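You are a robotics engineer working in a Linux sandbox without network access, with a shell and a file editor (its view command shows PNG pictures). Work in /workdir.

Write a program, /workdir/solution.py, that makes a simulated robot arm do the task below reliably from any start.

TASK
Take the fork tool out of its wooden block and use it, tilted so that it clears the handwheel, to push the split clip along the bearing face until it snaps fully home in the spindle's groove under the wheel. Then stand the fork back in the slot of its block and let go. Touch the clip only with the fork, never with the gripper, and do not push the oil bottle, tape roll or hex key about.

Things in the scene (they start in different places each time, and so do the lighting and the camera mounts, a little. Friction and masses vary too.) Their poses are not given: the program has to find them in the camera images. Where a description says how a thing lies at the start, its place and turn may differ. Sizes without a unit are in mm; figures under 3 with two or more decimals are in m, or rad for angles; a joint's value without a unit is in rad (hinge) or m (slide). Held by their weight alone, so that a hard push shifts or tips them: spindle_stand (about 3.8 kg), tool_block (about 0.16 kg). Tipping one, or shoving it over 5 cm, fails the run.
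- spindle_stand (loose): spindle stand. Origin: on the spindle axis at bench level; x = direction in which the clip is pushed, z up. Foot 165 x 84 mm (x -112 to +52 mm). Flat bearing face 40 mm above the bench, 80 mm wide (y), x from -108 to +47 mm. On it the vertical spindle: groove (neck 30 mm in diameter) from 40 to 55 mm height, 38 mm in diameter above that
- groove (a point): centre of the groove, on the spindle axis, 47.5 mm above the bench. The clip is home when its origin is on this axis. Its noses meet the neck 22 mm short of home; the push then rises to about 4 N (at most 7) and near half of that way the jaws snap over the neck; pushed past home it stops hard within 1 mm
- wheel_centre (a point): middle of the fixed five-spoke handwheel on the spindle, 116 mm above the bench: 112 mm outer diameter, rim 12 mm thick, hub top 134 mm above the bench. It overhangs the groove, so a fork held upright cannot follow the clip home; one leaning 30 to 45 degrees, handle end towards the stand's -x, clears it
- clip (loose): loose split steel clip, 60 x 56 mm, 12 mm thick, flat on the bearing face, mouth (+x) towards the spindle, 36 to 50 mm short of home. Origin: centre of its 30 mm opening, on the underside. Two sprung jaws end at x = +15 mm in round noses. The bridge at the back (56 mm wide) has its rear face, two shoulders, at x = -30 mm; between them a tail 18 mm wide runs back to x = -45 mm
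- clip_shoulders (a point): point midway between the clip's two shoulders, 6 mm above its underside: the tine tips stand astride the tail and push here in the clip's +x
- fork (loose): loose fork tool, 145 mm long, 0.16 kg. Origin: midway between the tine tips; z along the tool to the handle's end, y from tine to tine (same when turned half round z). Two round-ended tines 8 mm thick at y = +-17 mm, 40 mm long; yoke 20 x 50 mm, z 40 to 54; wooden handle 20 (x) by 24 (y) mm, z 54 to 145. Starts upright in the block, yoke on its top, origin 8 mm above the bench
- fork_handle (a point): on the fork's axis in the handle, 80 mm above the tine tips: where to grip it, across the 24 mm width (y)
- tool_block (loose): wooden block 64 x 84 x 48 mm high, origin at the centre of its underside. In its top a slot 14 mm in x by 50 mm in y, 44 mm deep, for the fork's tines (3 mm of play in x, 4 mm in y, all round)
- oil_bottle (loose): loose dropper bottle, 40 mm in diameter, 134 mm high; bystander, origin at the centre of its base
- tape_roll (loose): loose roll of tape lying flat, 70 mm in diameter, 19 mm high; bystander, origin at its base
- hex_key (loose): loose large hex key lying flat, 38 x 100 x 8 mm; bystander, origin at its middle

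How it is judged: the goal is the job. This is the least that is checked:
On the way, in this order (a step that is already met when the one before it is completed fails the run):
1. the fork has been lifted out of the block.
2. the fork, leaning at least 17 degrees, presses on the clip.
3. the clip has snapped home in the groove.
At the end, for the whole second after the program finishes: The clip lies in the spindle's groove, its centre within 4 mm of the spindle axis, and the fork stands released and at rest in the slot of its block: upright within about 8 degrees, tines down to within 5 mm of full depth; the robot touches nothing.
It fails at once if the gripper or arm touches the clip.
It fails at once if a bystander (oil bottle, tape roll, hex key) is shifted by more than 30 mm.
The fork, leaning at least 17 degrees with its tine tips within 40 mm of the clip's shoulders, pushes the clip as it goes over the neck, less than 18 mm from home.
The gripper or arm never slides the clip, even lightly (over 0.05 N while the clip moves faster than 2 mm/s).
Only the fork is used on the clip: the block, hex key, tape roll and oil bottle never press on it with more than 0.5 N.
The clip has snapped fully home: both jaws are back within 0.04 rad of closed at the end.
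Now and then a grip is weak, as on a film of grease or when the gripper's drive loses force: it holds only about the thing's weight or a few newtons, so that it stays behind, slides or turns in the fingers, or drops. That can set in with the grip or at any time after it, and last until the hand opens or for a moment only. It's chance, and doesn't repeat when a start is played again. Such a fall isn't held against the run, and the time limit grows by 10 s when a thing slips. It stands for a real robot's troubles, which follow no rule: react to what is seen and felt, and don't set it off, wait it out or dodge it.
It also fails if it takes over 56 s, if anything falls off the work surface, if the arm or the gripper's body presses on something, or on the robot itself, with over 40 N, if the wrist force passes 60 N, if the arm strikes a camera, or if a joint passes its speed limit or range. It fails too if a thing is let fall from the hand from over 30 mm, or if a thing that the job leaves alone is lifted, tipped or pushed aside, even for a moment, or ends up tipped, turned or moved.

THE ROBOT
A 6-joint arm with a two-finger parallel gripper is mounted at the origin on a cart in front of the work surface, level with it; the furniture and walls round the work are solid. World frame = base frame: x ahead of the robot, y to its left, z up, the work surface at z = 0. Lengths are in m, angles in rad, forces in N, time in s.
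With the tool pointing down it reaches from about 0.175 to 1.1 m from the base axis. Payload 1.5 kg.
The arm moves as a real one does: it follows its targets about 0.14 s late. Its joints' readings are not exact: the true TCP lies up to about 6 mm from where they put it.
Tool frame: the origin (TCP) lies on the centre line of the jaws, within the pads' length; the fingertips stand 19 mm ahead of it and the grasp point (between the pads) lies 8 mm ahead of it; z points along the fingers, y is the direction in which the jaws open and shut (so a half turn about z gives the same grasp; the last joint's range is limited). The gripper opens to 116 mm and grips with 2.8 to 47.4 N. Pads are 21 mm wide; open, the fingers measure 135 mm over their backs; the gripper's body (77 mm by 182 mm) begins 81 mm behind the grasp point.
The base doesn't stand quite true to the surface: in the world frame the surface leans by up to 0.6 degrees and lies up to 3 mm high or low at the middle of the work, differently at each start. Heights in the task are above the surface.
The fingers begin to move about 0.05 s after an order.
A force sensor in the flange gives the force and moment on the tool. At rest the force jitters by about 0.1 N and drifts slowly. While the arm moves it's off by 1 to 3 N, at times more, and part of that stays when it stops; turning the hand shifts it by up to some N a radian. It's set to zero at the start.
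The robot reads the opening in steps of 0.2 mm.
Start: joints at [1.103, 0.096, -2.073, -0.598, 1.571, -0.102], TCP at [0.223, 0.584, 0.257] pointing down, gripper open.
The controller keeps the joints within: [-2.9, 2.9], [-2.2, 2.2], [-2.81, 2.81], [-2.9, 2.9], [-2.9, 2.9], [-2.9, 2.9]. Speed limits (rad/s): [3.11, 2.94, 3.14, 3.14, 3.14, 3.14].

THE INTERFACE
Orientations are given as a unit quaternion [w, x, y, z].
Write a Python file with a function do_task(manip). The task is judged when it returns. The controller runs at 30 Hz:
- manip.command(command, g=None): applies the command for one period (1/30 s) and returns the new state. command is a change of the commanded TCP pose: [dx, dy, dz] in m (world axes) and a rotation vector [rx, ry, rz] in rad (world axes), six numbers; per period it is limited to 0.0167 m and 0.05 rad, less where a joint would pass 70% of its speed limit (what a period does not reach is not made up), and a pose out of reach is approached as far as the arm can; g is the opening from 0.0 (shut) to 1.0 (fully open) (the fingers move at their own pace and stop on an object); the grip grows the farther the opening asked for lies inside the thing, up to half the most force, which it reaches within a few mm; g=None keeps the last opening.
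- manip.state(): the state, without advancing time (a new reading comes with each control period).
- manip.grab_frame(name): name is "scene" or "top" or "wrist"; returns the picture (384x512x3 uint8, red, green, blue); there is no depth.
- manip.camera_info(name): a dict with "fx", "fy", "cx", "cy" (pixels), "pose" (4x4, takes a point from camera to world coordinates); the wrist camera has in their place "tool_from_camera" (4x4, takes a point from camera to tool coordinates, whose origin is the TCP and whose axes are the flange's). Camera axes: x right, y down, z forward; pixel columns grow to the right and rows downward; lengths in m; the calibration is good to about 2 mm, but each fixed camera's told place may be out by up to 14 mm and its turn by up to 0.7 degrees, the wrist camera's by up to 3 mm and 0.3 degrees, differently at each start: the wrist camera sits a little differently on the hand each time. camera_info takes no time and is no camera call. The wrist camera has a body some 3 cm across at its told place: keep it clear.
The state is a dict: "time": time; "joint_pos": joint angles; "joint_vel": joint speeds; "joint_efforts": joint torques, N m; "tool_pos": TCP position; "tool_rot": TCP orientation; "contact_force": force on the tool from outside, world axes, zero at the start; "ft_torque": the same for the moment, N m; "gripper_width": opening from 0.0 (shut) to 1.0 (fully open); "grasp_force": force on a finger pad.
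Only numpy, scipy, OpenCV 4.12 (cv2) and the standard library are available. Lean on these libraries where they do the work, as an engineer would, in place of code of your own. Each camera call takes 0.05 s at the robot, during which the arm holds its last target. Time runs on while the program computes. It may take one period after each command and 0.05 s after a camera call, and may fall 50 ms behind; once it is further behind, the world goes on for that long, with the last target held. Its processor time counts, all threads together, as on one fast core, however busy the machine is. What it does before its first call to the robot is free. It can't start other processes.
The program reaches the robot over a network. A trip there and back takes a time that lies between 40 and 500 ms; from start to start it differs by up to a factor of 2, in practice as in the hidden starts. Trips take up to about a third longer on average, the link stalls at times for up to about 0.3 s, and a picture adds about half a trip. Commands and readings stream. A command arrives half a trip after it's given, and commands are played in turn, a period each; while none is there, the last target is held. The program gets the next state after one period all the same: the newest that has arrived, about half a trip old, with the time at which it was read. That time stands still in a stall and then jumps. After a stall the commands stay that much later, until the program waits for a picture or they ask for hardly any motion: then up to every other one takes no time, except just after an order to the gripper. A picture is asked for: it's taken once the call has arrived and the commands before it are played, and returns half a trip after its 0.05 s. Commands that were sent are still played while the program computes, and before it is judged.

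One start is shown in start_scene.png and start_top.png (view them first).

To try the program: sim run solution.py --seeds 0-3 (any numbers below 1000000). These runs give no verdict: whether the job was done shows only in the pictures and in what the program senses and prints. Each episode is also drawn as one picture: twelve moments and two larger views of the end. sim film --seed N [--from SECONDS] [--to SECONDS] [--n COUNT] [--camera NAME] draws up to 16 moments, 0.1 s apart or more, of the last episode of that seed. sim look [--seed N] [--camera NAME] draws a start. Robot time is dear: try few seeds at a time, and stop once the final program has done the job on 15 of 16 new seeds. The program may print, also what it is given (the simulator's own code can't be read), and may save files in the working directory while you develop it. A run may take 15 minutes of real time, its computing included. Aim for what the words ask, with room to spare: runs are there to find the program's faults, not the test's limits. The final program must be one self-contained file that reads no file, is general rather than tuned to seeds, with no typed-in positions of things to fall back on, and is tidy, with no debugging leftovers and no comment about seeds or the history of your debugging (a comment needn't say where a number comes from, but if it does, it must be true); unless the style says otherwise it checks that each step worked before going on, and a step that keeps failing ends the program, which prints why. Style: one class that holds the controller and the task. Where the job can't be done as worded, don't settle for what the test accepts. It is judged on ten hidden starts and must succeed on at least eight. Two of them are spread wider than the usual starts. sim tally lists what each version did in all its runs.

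View /workdir/start_scene.png

View /workdir/start_top.png

```bash
cd /workdir; ls -la; sim --help; sim run --help; sim look --help; sim film --help; nproc; python3 -V
```

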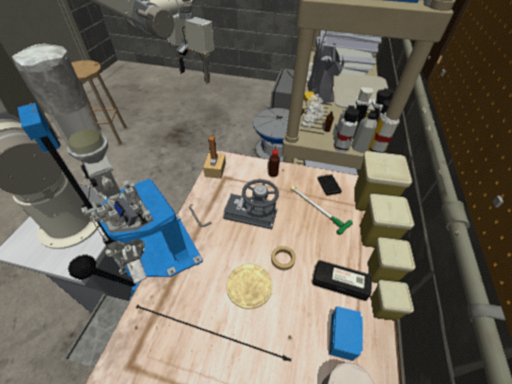

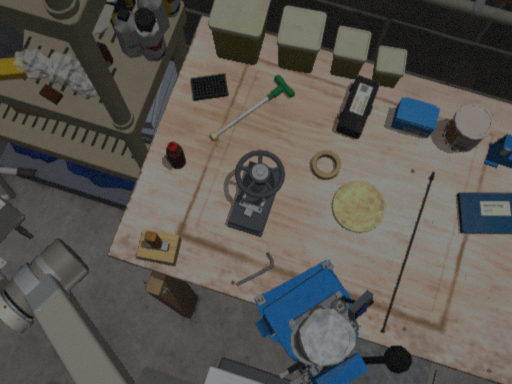

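```text
total 628
drwxr-xr-x  3 agent agent   4096 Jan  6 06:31 .
drwxr-xr-x 23 root  root    4096 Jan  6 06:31 ..
drwxr-xr-x  2 agent agent   4096 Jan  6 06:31 pics
-rw-r--r--  1 agent agent 308693 Jan  1  1970 start_scene.png
-rw-r--r--  1 agent agent 318166 Jan  1  1970 start_top.png
usage: sim [-h] {run,look,film,tally} ...

positional arguments:
  {run,look,film,tally}

options:
  -h, --help            show this help message and exit
usage: sim run [-h] [--seeds SEEDS] [--film] program

positional arguments:
  program

options:
  -h, --help     show this help message and exit
  --seeds SEEDS
  --film
usage: sim look [-h] [--seed SEED] [--camera CAMERA]

options:
  -h, --help       show this help message and exit
  --seed SEED
  --camera CAMERA
usage: sim film [-h] [--seed SEED] [--from START] [--to STOP] [--n N]
                [--camera CAMERA]

options:
  -h, --help       show this help message and exit
  --seed SEED
  --from START
  --to STOP
  --n N
  --camera CAMERA
4
Python 3.13.15
```

```bash
cd /workdir; mkdir -p d; cat > p0.py <<'E'
import numpy as np, cv2, pickle, time, os
def do_task(m):
    np.set_printoptions(precision=4,suppress=True)
    D={}
    print(m.state())
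    for n in ['scene','top','wrist']:
        D[n]=(m.grab_frame(n),m.camera_info(n)); print(n,D[n][1],m.state()['time'])
    k=len([f for f in os.listdir('/workdir/d') if f.startswith('s0_')])
    pickle.dump(D,open('/workdir/d/s0_%d_%d.pkl'%(k,os.getpid()),'wb'))
E
time sim run p0.py --seeds 0-1; ls d pics; python3 -c "import cv2,scipy,numpy;print(cv2.__version__,scipy.__version__)"; python3 -c "import matplotlib"
```

```text
seed 0: ran (1.81 s)
  peaks (forces smoothed over 0.04 s; joint_speed as a share of its limit): {'wrist_N': 0.02, 'joint_speed': 0.0}
  printed:
    {'time': 0.0, 'joint_pos': array([ 1.1035,  0.096 , -2.0738, -0.5975,  1.5708, -0.1025]), 'joint_vel': array([ 0.0008, -0.0005, -0.0016, -0.0014, -0.0013, -0.0002]), 'joint_efforts': array([ -0.0214, -28.94  ,  16.2357,  -2.358 ,  -0.0031,   0.0024]), 'tool_pos': array([0.2228, 0.5835, 0.2567]), 'tool_rot': array([ 0.0004,  0.8236,  0.5671, -0.0007]), 'contact_force': array([0., 0., 0.]), 'ft_torque': array([-0.0001, -0.0009,  0.0005]), 'grasp_force': 0.0, 'gripper_width': 0.9992932253059819}
    scene {'fx': 282.3479476693706, 'fy': 282.3479476693706, 'cx': 254.64276271249864, 'cy': 196.76474203404712, 'pose': array([[ 0.9727,  0.1506, -0.1768,  0.6723],
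           [ 0.2312, -0.6996,  0.6761, -0.413 ],
           [-0.0218, -0.6985, -0.7153,  0.7106],
           [ 0.    ,  0.    ,  0.    ,  1.    ]])} 0.1333
    top {'fx': 588.6068874731747, 'fy': 588.6068874731747, 'cx': 252.43673080828103, 'cy': 189.8751747955316, 'pose': array([[ 0.2311, -0.9356,  0.267 ,  0.2065],
           [-0.9729, -0.2207,  0.0688,  0.0956],
           [-0.0054, -0.2756, -0.9612,  1.3631],
           [ 0.    ,  0.    ,  0.    ,  1.    ]])} 0.2667
    wrist {'fx': 350.7050257112876, 'fy': 350.7050257112876, 'cx': 255.20487548836502, 'cy': 195.31254343402165, 'tool_from_camera': array([[ 0.0002, -0.9657, -0.2597,  0.0767],
           [ 1.    , -0.0001,  0.001 ,  0.0241],
           [-0.001 , -0.2597,  0.9657, -0.1609],
           [ 0.    ,  0.    ,  0.    ,  1.    ]])} 0.4667
seed 1: ran (1.84 s)
  peaks (forces smoothed over 0.04 s; joint_speed as a share of its limit): {'wrist_N': 0.02, 'joint_speed': 0.0}
  printed:
    {'time': 0.0, 'joint_pos': array([ 1.1035,  0.096 , -2.0738, -0.5975,  1.5708, -0.1025]), 'joint_vel': array([-0.0003,  0.0003, -0.0015, -0.0004,  0.0022,  0.0013]), 'joint_efforts': array([ -0.1822, -28.5551,  20.7382,  -2.3657,  -0.0009,   0.0055]), 'tool_pos': array([0.2228, 0.5835, 0.2567]), 'tool_rot': array([ 0.0004,  0.8236,  0.5671, -0.0007]), 'contact_force': array([0., 0., 0.]), 'ft_torque': array([0.0102, 0.0068, 0.0038]), 'grasp_force': 0.0, 'gripper_width': 0.9992932253059819}
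    scene {'fx': 282.3479476693706, 'fy': 282.3479476693706, 'cx': 254.64276271249864, 'cy': 196.76474203404712, 'pose': array([[ 0.9768,  0.1514, -0.1512,  0.6977],
           [ 0.2139, -0.7108,  0.6701, -0.3879],
           [-0.006 , -0.6869, -0.7267,  0.7051],
           [ 0.    ,  0.    ,  0.    ,  1.    ]])} 0.1333
    top {'fx': 588.6068874731747, 'fy': 588.6068874731747, 'cx': 252.43673080828103, 'cy': 189.8751747955316, 'pose': array([[ 0.2053, -0.9499,  0.2359,  0.2074],
           [-0.9786, -0.1954,  0.0647,  0.0962],
           [-0.0153, -0.2441, -0.9696,  1.3526],
           [ 0.    ,  0.    ,  0.    ,  1.    ]])} 0.3083
    wrist {'fx': 350.7050257112876, 'fy': 350.7050257112876, 'cx': 255.20487548836502, 'cy': 195.31254343402165, 'tool_from_camera': array([[ 0.0002, -0.9657, -0.2597,  0.0767],
           [ 1.    , -0.0001,  0.001 ,  0.0241],
           [-0.001 , -0.2597,  0.9657, -0.1608],
           [ 0.    ,  0.    ,  0.    ,  1.    ]])} 0.5083
2 run
d:
s0_0_866.pkl
s0_1_865.pkl

pics:
4.12.0 1.16.1

real	0m7.512s
user	0m0.034s
sys	0m0.008s
Traceback (most recent call last):
  File "<string>", line 1, in <module>
    import matplotlib
ModuleNotFoundError: No module named 'matplotlib'
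```

```bash
cd /workdir; rm d/*; cat > p0.py <<'E'
import numpy as np, cv2, pickle, time, os
def do_task(m):
    D={}
    for n in ['scene','top','wrist']:
        D[n]=(m.grab_frame(n),m.camera_info(n))
    f='/workdir/d/tmp_%d.pkl'%(os.getpid())
    pickle.dump(D,open(f,'wb')); print('FILE',f)
E
cat > collect.py <<'E'
import sys,re,os
pre=sys.argv[1]; seed=None
for l in sys.stdin:
    m=re.match(r'seed (\d+)',l)
    if m: seed=m.group(1)
    m=re.search(r'FILE (\S+)',l)
    if m: os.rename(m.group(1),'/workdir/d/%s_%s.pkl'%(pre,seed))
    else: print(l,end='')
E
sim look --seed 2 ; sim look --seed 3 --camera top; sim look --seed 3 --camera wrist; ls -la pics . ; sim tally
```

```text
picture: /workdir/pics/look_1.png
picture: /workdir/pics/look_2.png
picture: /workdir/pics/look_3.png
.:
total 640
drwxr-xr-x  4 agent agent   4096 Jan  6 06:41 .
drwxr-xr-x 23 root  root    4096 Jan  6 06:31 ..
-rw-r--r--  1 agent agent    247 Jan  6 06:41 collect.py
drwxr-xr-x  2 agent agent   4096 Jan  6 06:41 d
-rw-r--r--  1 agent agent    246 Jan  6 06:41 p0.py
drwxr-xr-x  2 agent agent   4096 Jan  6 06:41 pics
-rw-r--r--  1 agent agent 308693 Jan  1  1970 start_scene.png
-rw-r--r--  1 agent agent 318166 Jan  1  1970 start_top.png

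pics:
total 872
drwxr-xr-x 2 agent agent   4096 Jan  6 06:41 .
drwxr-xr-x 4 agent agent   4096 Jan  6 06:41 ..
-rw-r--r-- 1 agent agent 307858 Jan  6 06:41 look_1.png
-rw-r--r-- 1 agent agent 317250 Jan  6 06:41 look_2.png
-rw-r--r-- 1 agent agent 250977 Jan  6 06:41 look_3.png
version 1, p0.py: 2 runs, on seeds 0-1; peak wrist force 0 N, highest fall 0 mm, largest shift of a thing to be left alone 0 mm
The program as it stands hasn't run.
```

```bash
cd /workdir; sim run p0.py --seeds 0-11 | python3 collect.py s0 | grep seed; python3 -c "
import pickle,cv2,numpy as np
for n in ['top','scene']:
    I=[pickle.load(open(f'd/s0_{i}.pkl','rb'))[n][0][:,:,::-1] for i in range(12)]
    cv2.imwrite(f'pics/all_{n}.png',np.vstack([np.hstack(I[i*3:i*3+3]) for i in range(4)]))
"
```

View /workdir/pics/all_top.png

View /workdir/pics/all_scene.png

View /workdir/pics/look_3.png

```text
seed 0: ran (1.81 s)
seed 1: ran (1.84 s)
seed 2: ran (1.92 s)
seed 3: ran (1.82 s)
seed 4: ran (1.73 s)
seed 5: ran (1.96 s)
seed 6: ran (1.87 s)
seed 7: ran (1.91 s)
seed 8: ran (1.77 s)
seed 9: ran (1.76 s)
seed 10: ran (1.69 s)
seed 11: ran (1.77 s)
```

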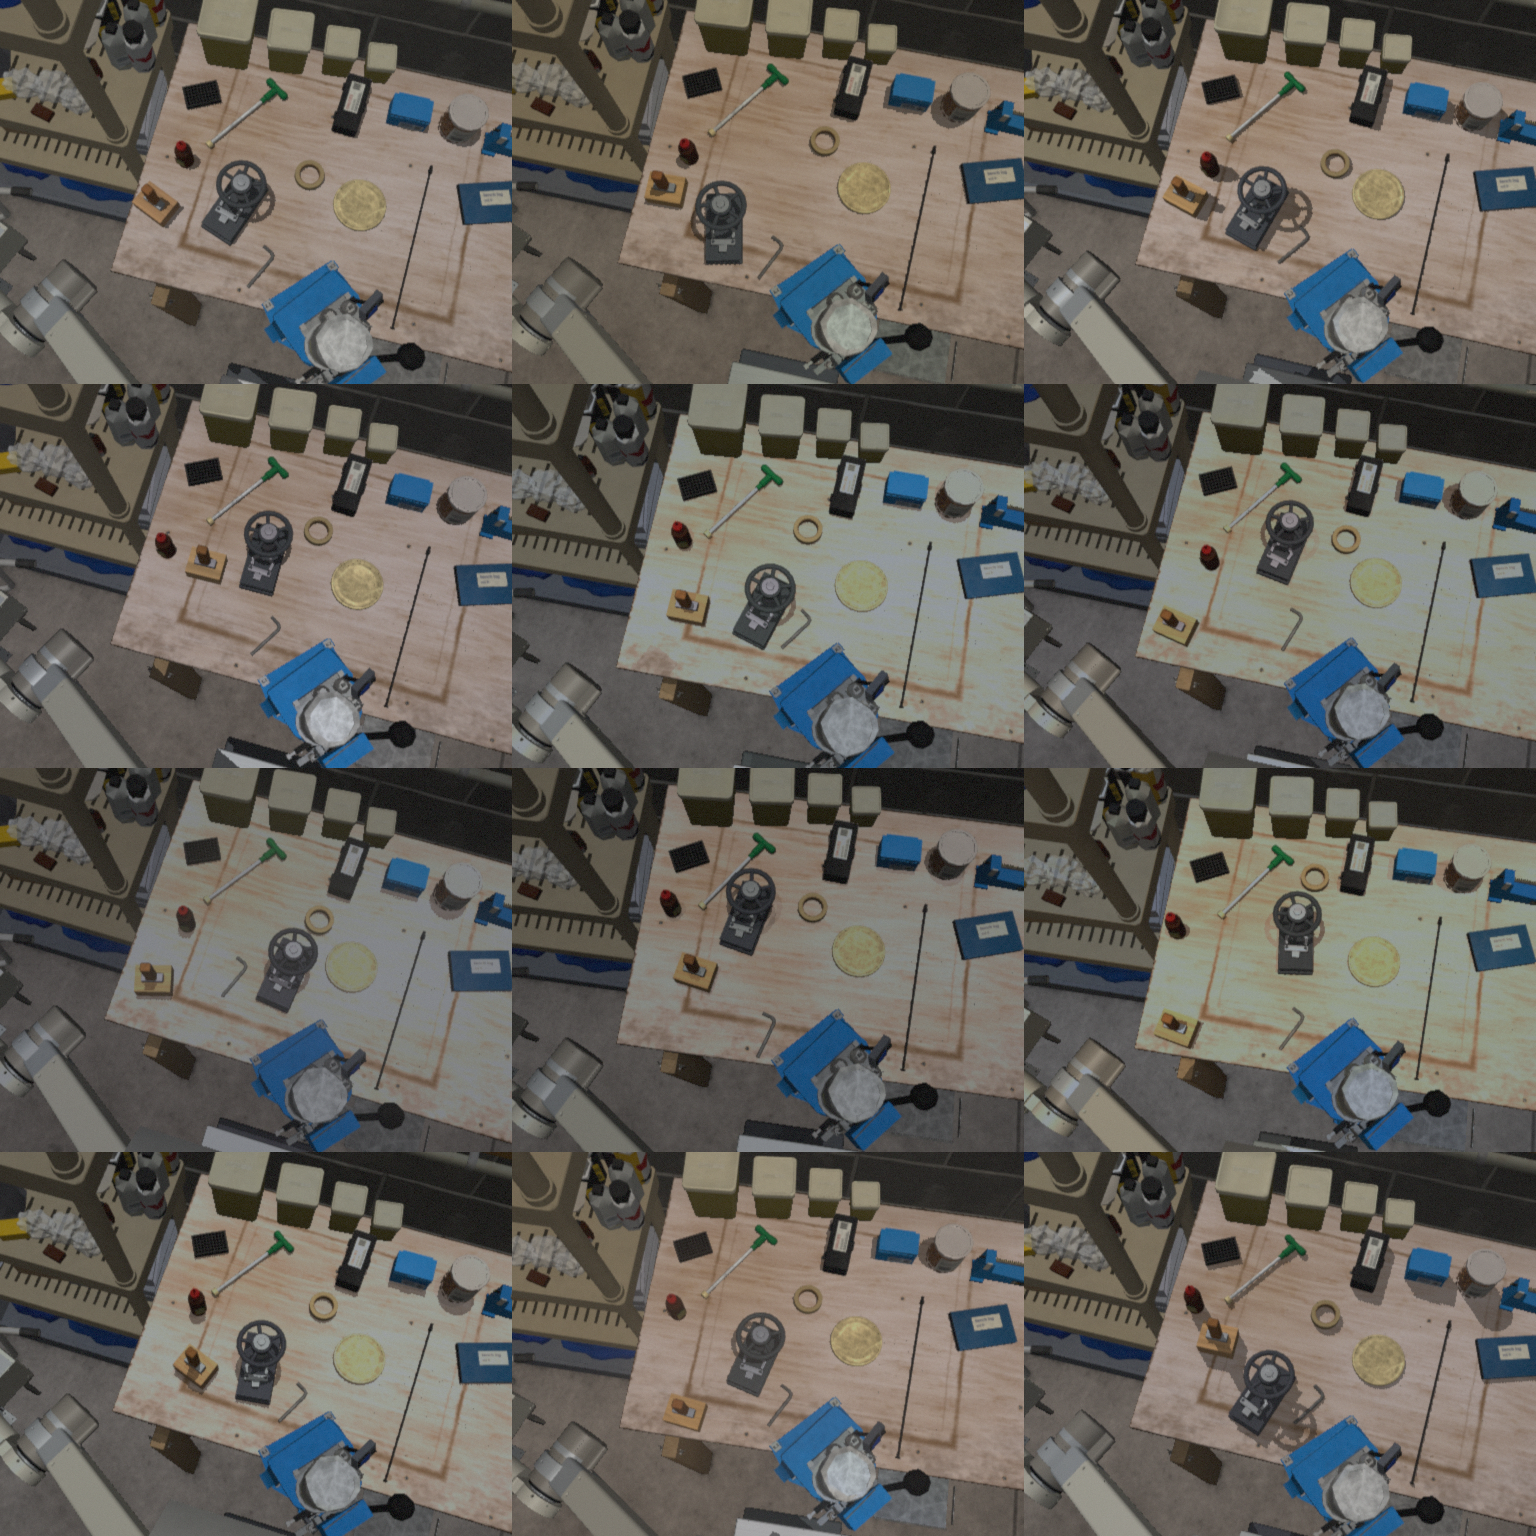

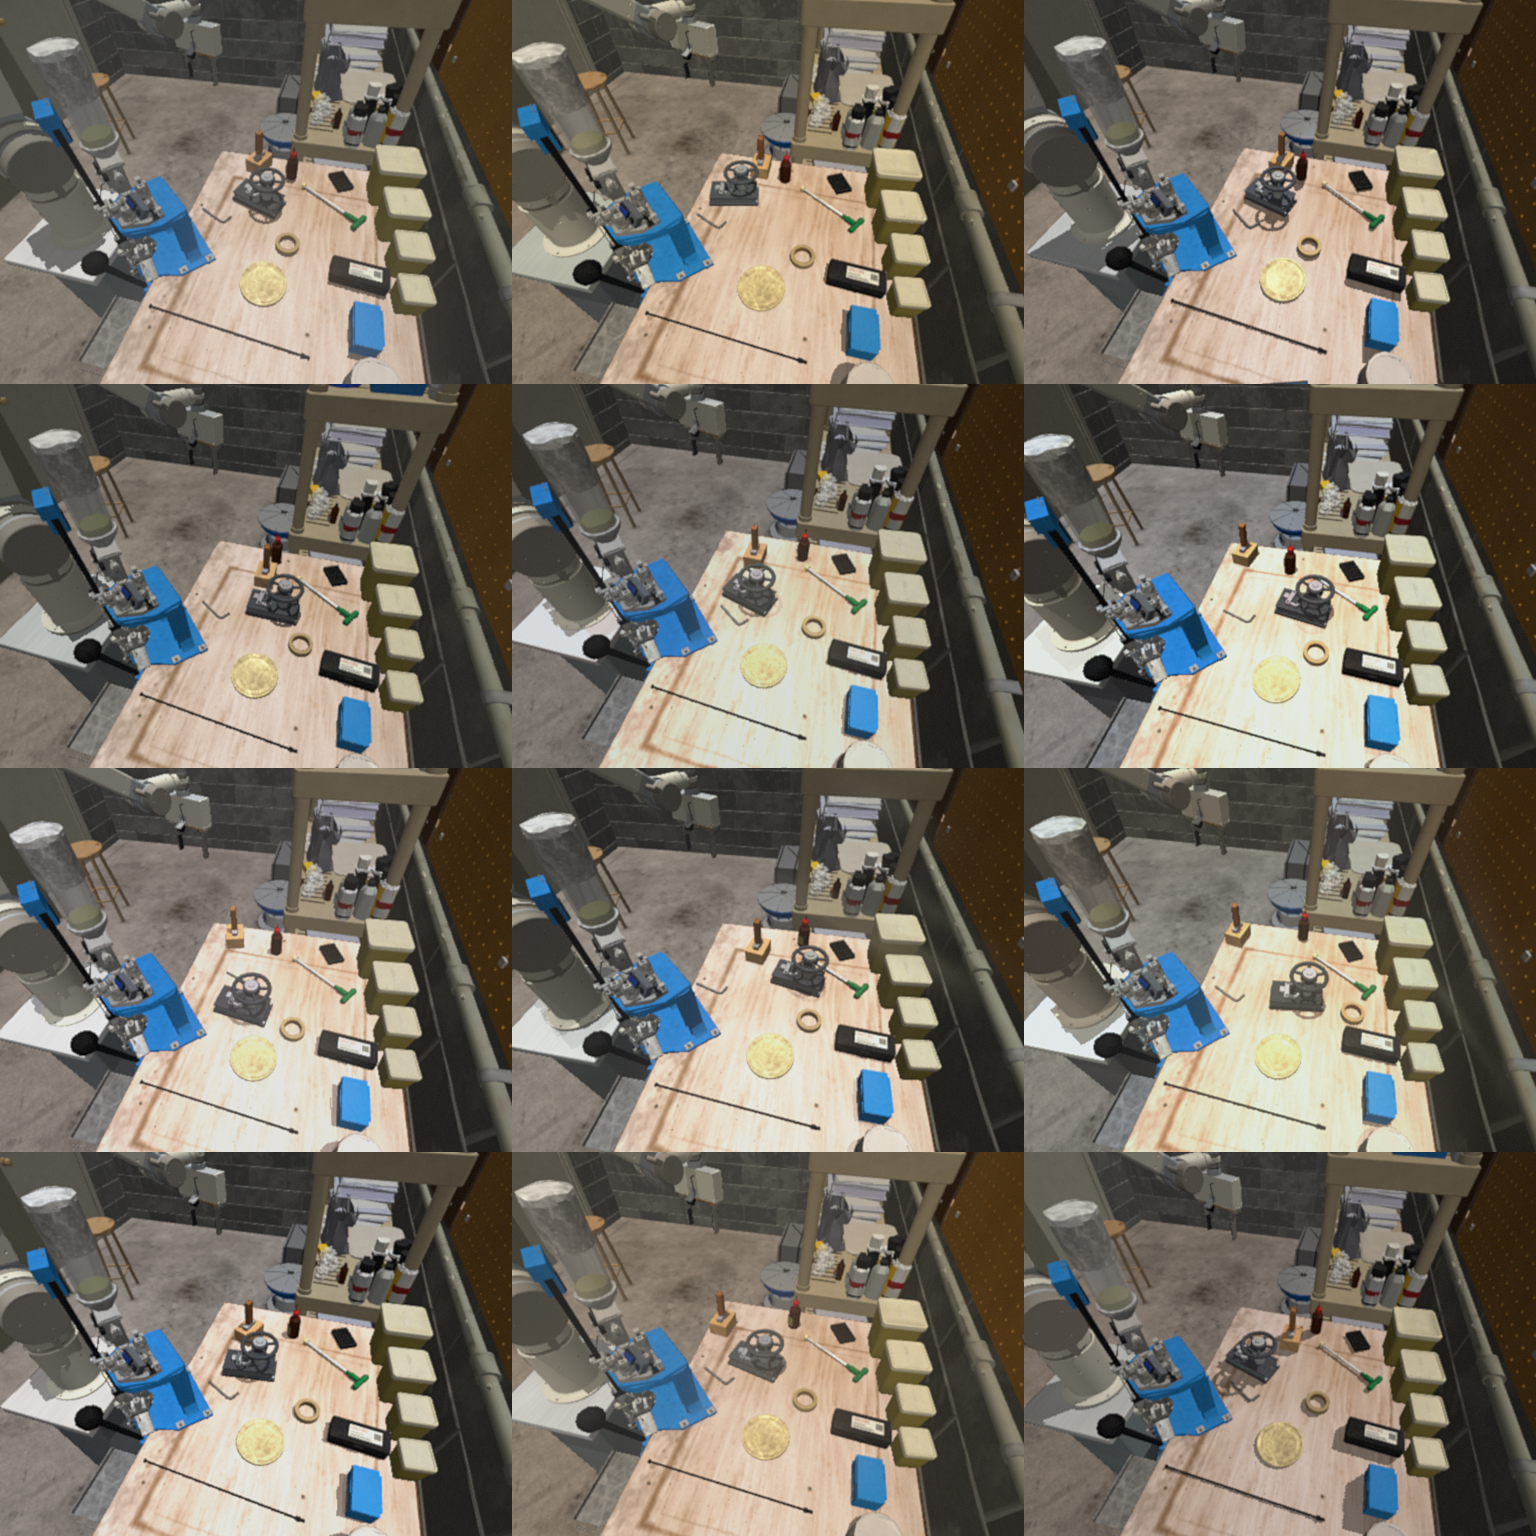

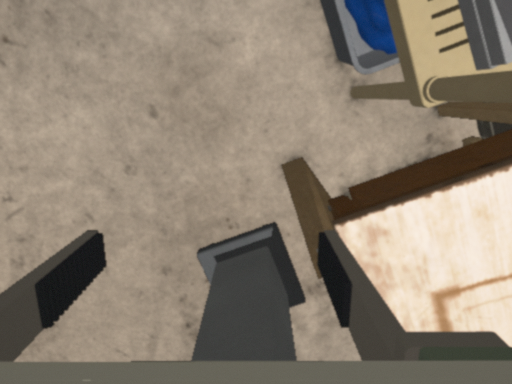

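```bash
cd /workdir; cat > u.py <<'E'
import pickle,cv2,numpy as np
np.set_printoptions(precision=4,suppress=True,linewidth=150)
def load(p): return pickle.load(open(f'/workdir/d/{p}.pkl','rb'))
def ray(c,u,v):
    T=c['pose']; return T[:3,3],T[:3,:3]@np.array([(u-c['cx'])/c['fx'],(v-c['cy'])/c['fy'],1])
def tri(*rs):
    A=0;b=0
    for o,d in rs:
        d=d/np.linalg.norm(d);M=np.eye(3)-np.outer(d,d);A=A+M;b=b+M@o
    return np.linalg.solve(A,b)
def proj(c,P):
    T=c['pose'];Q=(P-T[:3,3])@T[:3,:3]
    return np.stack([Q[...,0]/Q[...,2]*c['fx']+c['cx'],Q[...,1]/Q[...,2]*c['fy']+c['cy']],-1)
E
python3 -c "
from u import *
D=load('s0_0');im,c=D['top'];s=D['scene'][1]
O=[]
for n in ['top','scene']:
  im,c=D[n]
  I=cv2.resize(im[:,:,::-1],None,fx=2.5,fy=2.5,interpolation=cv2.INTER_CUBIC)
  for x in np.arange(0.1,1.01,.1):
    for y in np.arange(-.3,.71,.1):
        p=((proj(c,np.array([x,y,0]))+.5)*2.5).astype(int);cv2.circle(I,tuple(p),2,(0,0,255),-1);cv2.putText(I,'%.1f,%.1f'%(x,y),tuple(p),0,.4,(0,255,0))
  O.append(I)
cv2.imwrite('pics/a.png',np.vstack(O))
c=D['top'][1]
print('hopper top',tri(ray(c,338,343),ray(s,52,46)))
print('ball',tri(ray(c,411,356),ray(s,96,263)))
"
```

View /workdir/pics/a.png

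```text
hopper top [ 0.2463 -0.0099  0.563 ]
ball [ 0.277  -0.1901  0.2097]
```

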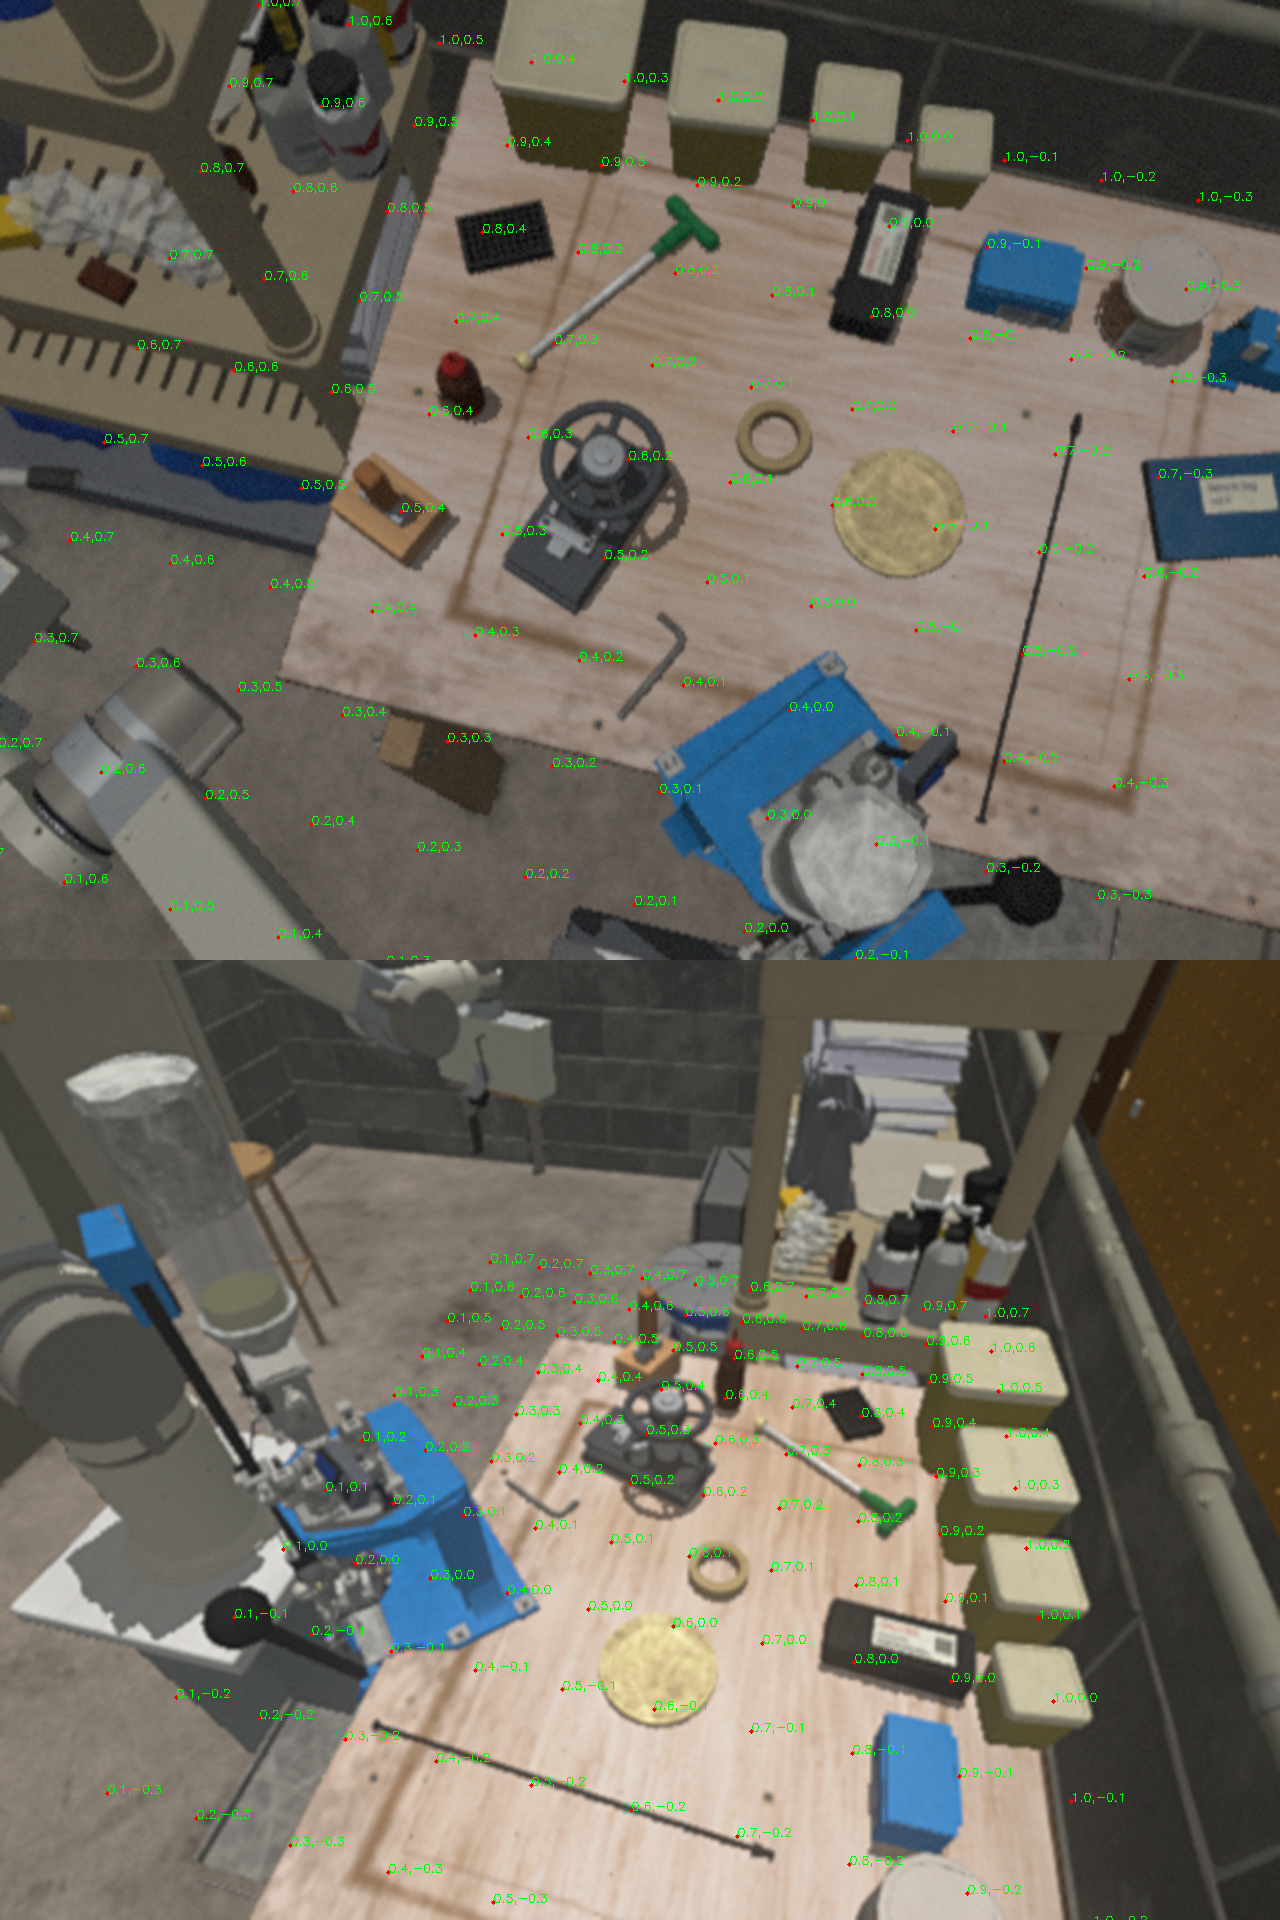

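```bash
cd /workdir; cat > p1.py <<'E'
import numpy as np, cv2, pickle, time, os
from scipy.spatial.transform import Rotation as Rot
def q2R(q): return Rot.from_quat([q[1],q[2],q[3],q[0]])
def down(yaw,pitch=0,roll=0): return Rot.from_euler('z',yaw)*Rot.from_euler('y',-pitch)*Rot.from_euler('x',np.pi+roll)
def do_task(m):
    s=m.state(); C=[s['tool_pos'].copy(),q2R(s['tool_rot'])]; log=[]; V=[]
    def step(p,R,g=None):
        s=m.command(np.r_[p-C[0],(R*C[1].inv()).as_rotvec()],g); C[0],C[1]=p,R; log.append((p,R.as_matrix(),s))
    def move(p,R,g=None):
        p=np.array(p);p0,R0=C; w=(R*R0.inv()).as_rotvec()
        n=int(30*max(np.linalg.norm(p-p0)/.18,np.linalg.norm(w)/.7,.4))
        for i in range(1,n+1):
            u=.5-.5*np.cos(np.pi*i/n); step(p0+u*(p-p0),Rot.from_rotvec(u*w)*R0,g)
        for i in range(20): step(p,R)
        V.append((m.grab_frame('wrist'),m.state(),m.grab_frame('top'),m.grab_frame('scene')))
        print(m.state()['time'],(m.state()['tool_pos']-p).round(4),(q2R(m.state()['tool_rot'])*R.inv()).as_rotvec().round(4),m.state()['contact_force'].round(2),m.state()['joint_pos'].round(2))
    move([.42,.40,.26],down(-.1))
    move([.45,.40,.18],down(-.45))
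    move([.40,.42,.18],down(-.45,.4))
    move([.46,.27,.2],down(-.33,0))
    move([.46,.27,.13],down(-.33,0))
    move([.46,.27,.12],down(-.33,.4),.2)
    move([.50,.29,.19],down(.3,.2,-.4),0)
    f='/workdir/d/tmp_%d.pkl'%(os.getpid())
    pickle.dump((V,log,{n:m.camera_info(n) for n in ['wrist','top','scene']}),open(f,'wb')); print('FILE',f)
E
sim run p1.py --seeds 0 | python3 collect.py s1; python3 -c "
from u import *
V,log,c=load('s1_0')
I=[cv2.resize(v[0][:,:,::-1],None,fx=2,fy=2,interpolation=cv2.INTER_CUBIC) for v in V[1:]]
cv2.imwrite('pics/a.png',np.vstack([np.hstack(I[i*2:i*2+2]) for i in range(3)]))
cv2.imwrite('pics/b.png',np.vstack([np.hstack([V[i][k][:,:,::-1] for i in (1,4,5)]) for k in (2,3)]))
"
```

View /workdir/pics/a.png

View /workdir/pics/b.png

```text
seed 0: ran (15.36 s)
  peaks (forces smoothed over 0.04 s; joint_speed as a share of its limit): {'wrist_N': 1.66, 'joint_speed': 0.41}
  printed:
    2.9917 [-0.0002 -0.0002  0.0001] [-0.001  -0.0005 -0.0005] [ 4.44 -5.09 -0.34] [ 0.65 -0.   -2.17 -0.6   1.57  0.75]
    4.6833 [0.0003 0.0002 0.0006] [-0.0011 -0.0011 -0.0004] [ 4.23 -7.16  0.42] [ 0.62  0.17 -2.18 -0.79  1.57  1.07]
    6.4667 [0.0002 0.0004 0.0008] [-0.0008 -0.0013 -0.0001] [ 4.43 -7.1   2.32] [ 0.84  0.17 -2.3  -1.02  1.19  1.27]
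    8.5417 [0.0002 0.0004 0.0008] [-0.0007 -0.0014 -0.    ] [ 4.69 -6.38 -0.01] [ 0.41  0.   -2.32 -0.75  1.57  0.74]
    10.1333 [0.0002 0.0004 0.0008] [-0.0006 -0.0014 -0.    ] [ 4.91 -6.96  0.25] [ 0.41  0.16 -2.36 -0.95  1.57  0.74]
    11.9 [0.0001 0.0003 0.0007] [-0.0008 -0.0012 -0.    ] [ 4.42 -6.62  1.87] [ 0.54  0.29 -2.48 -1.47  1.27  0.82]
    14.0167 [0.0002 0.0004 0.0008] [ 0.0001 -0.0015  0.0005] [ 3.82 -3.28  0.76] [ 0.58  0.16 -2.28 -0.94  1.13  0.3 ]
seed 0 drawn, picture: /workdir/pics/film_15_0.png
1 run
```

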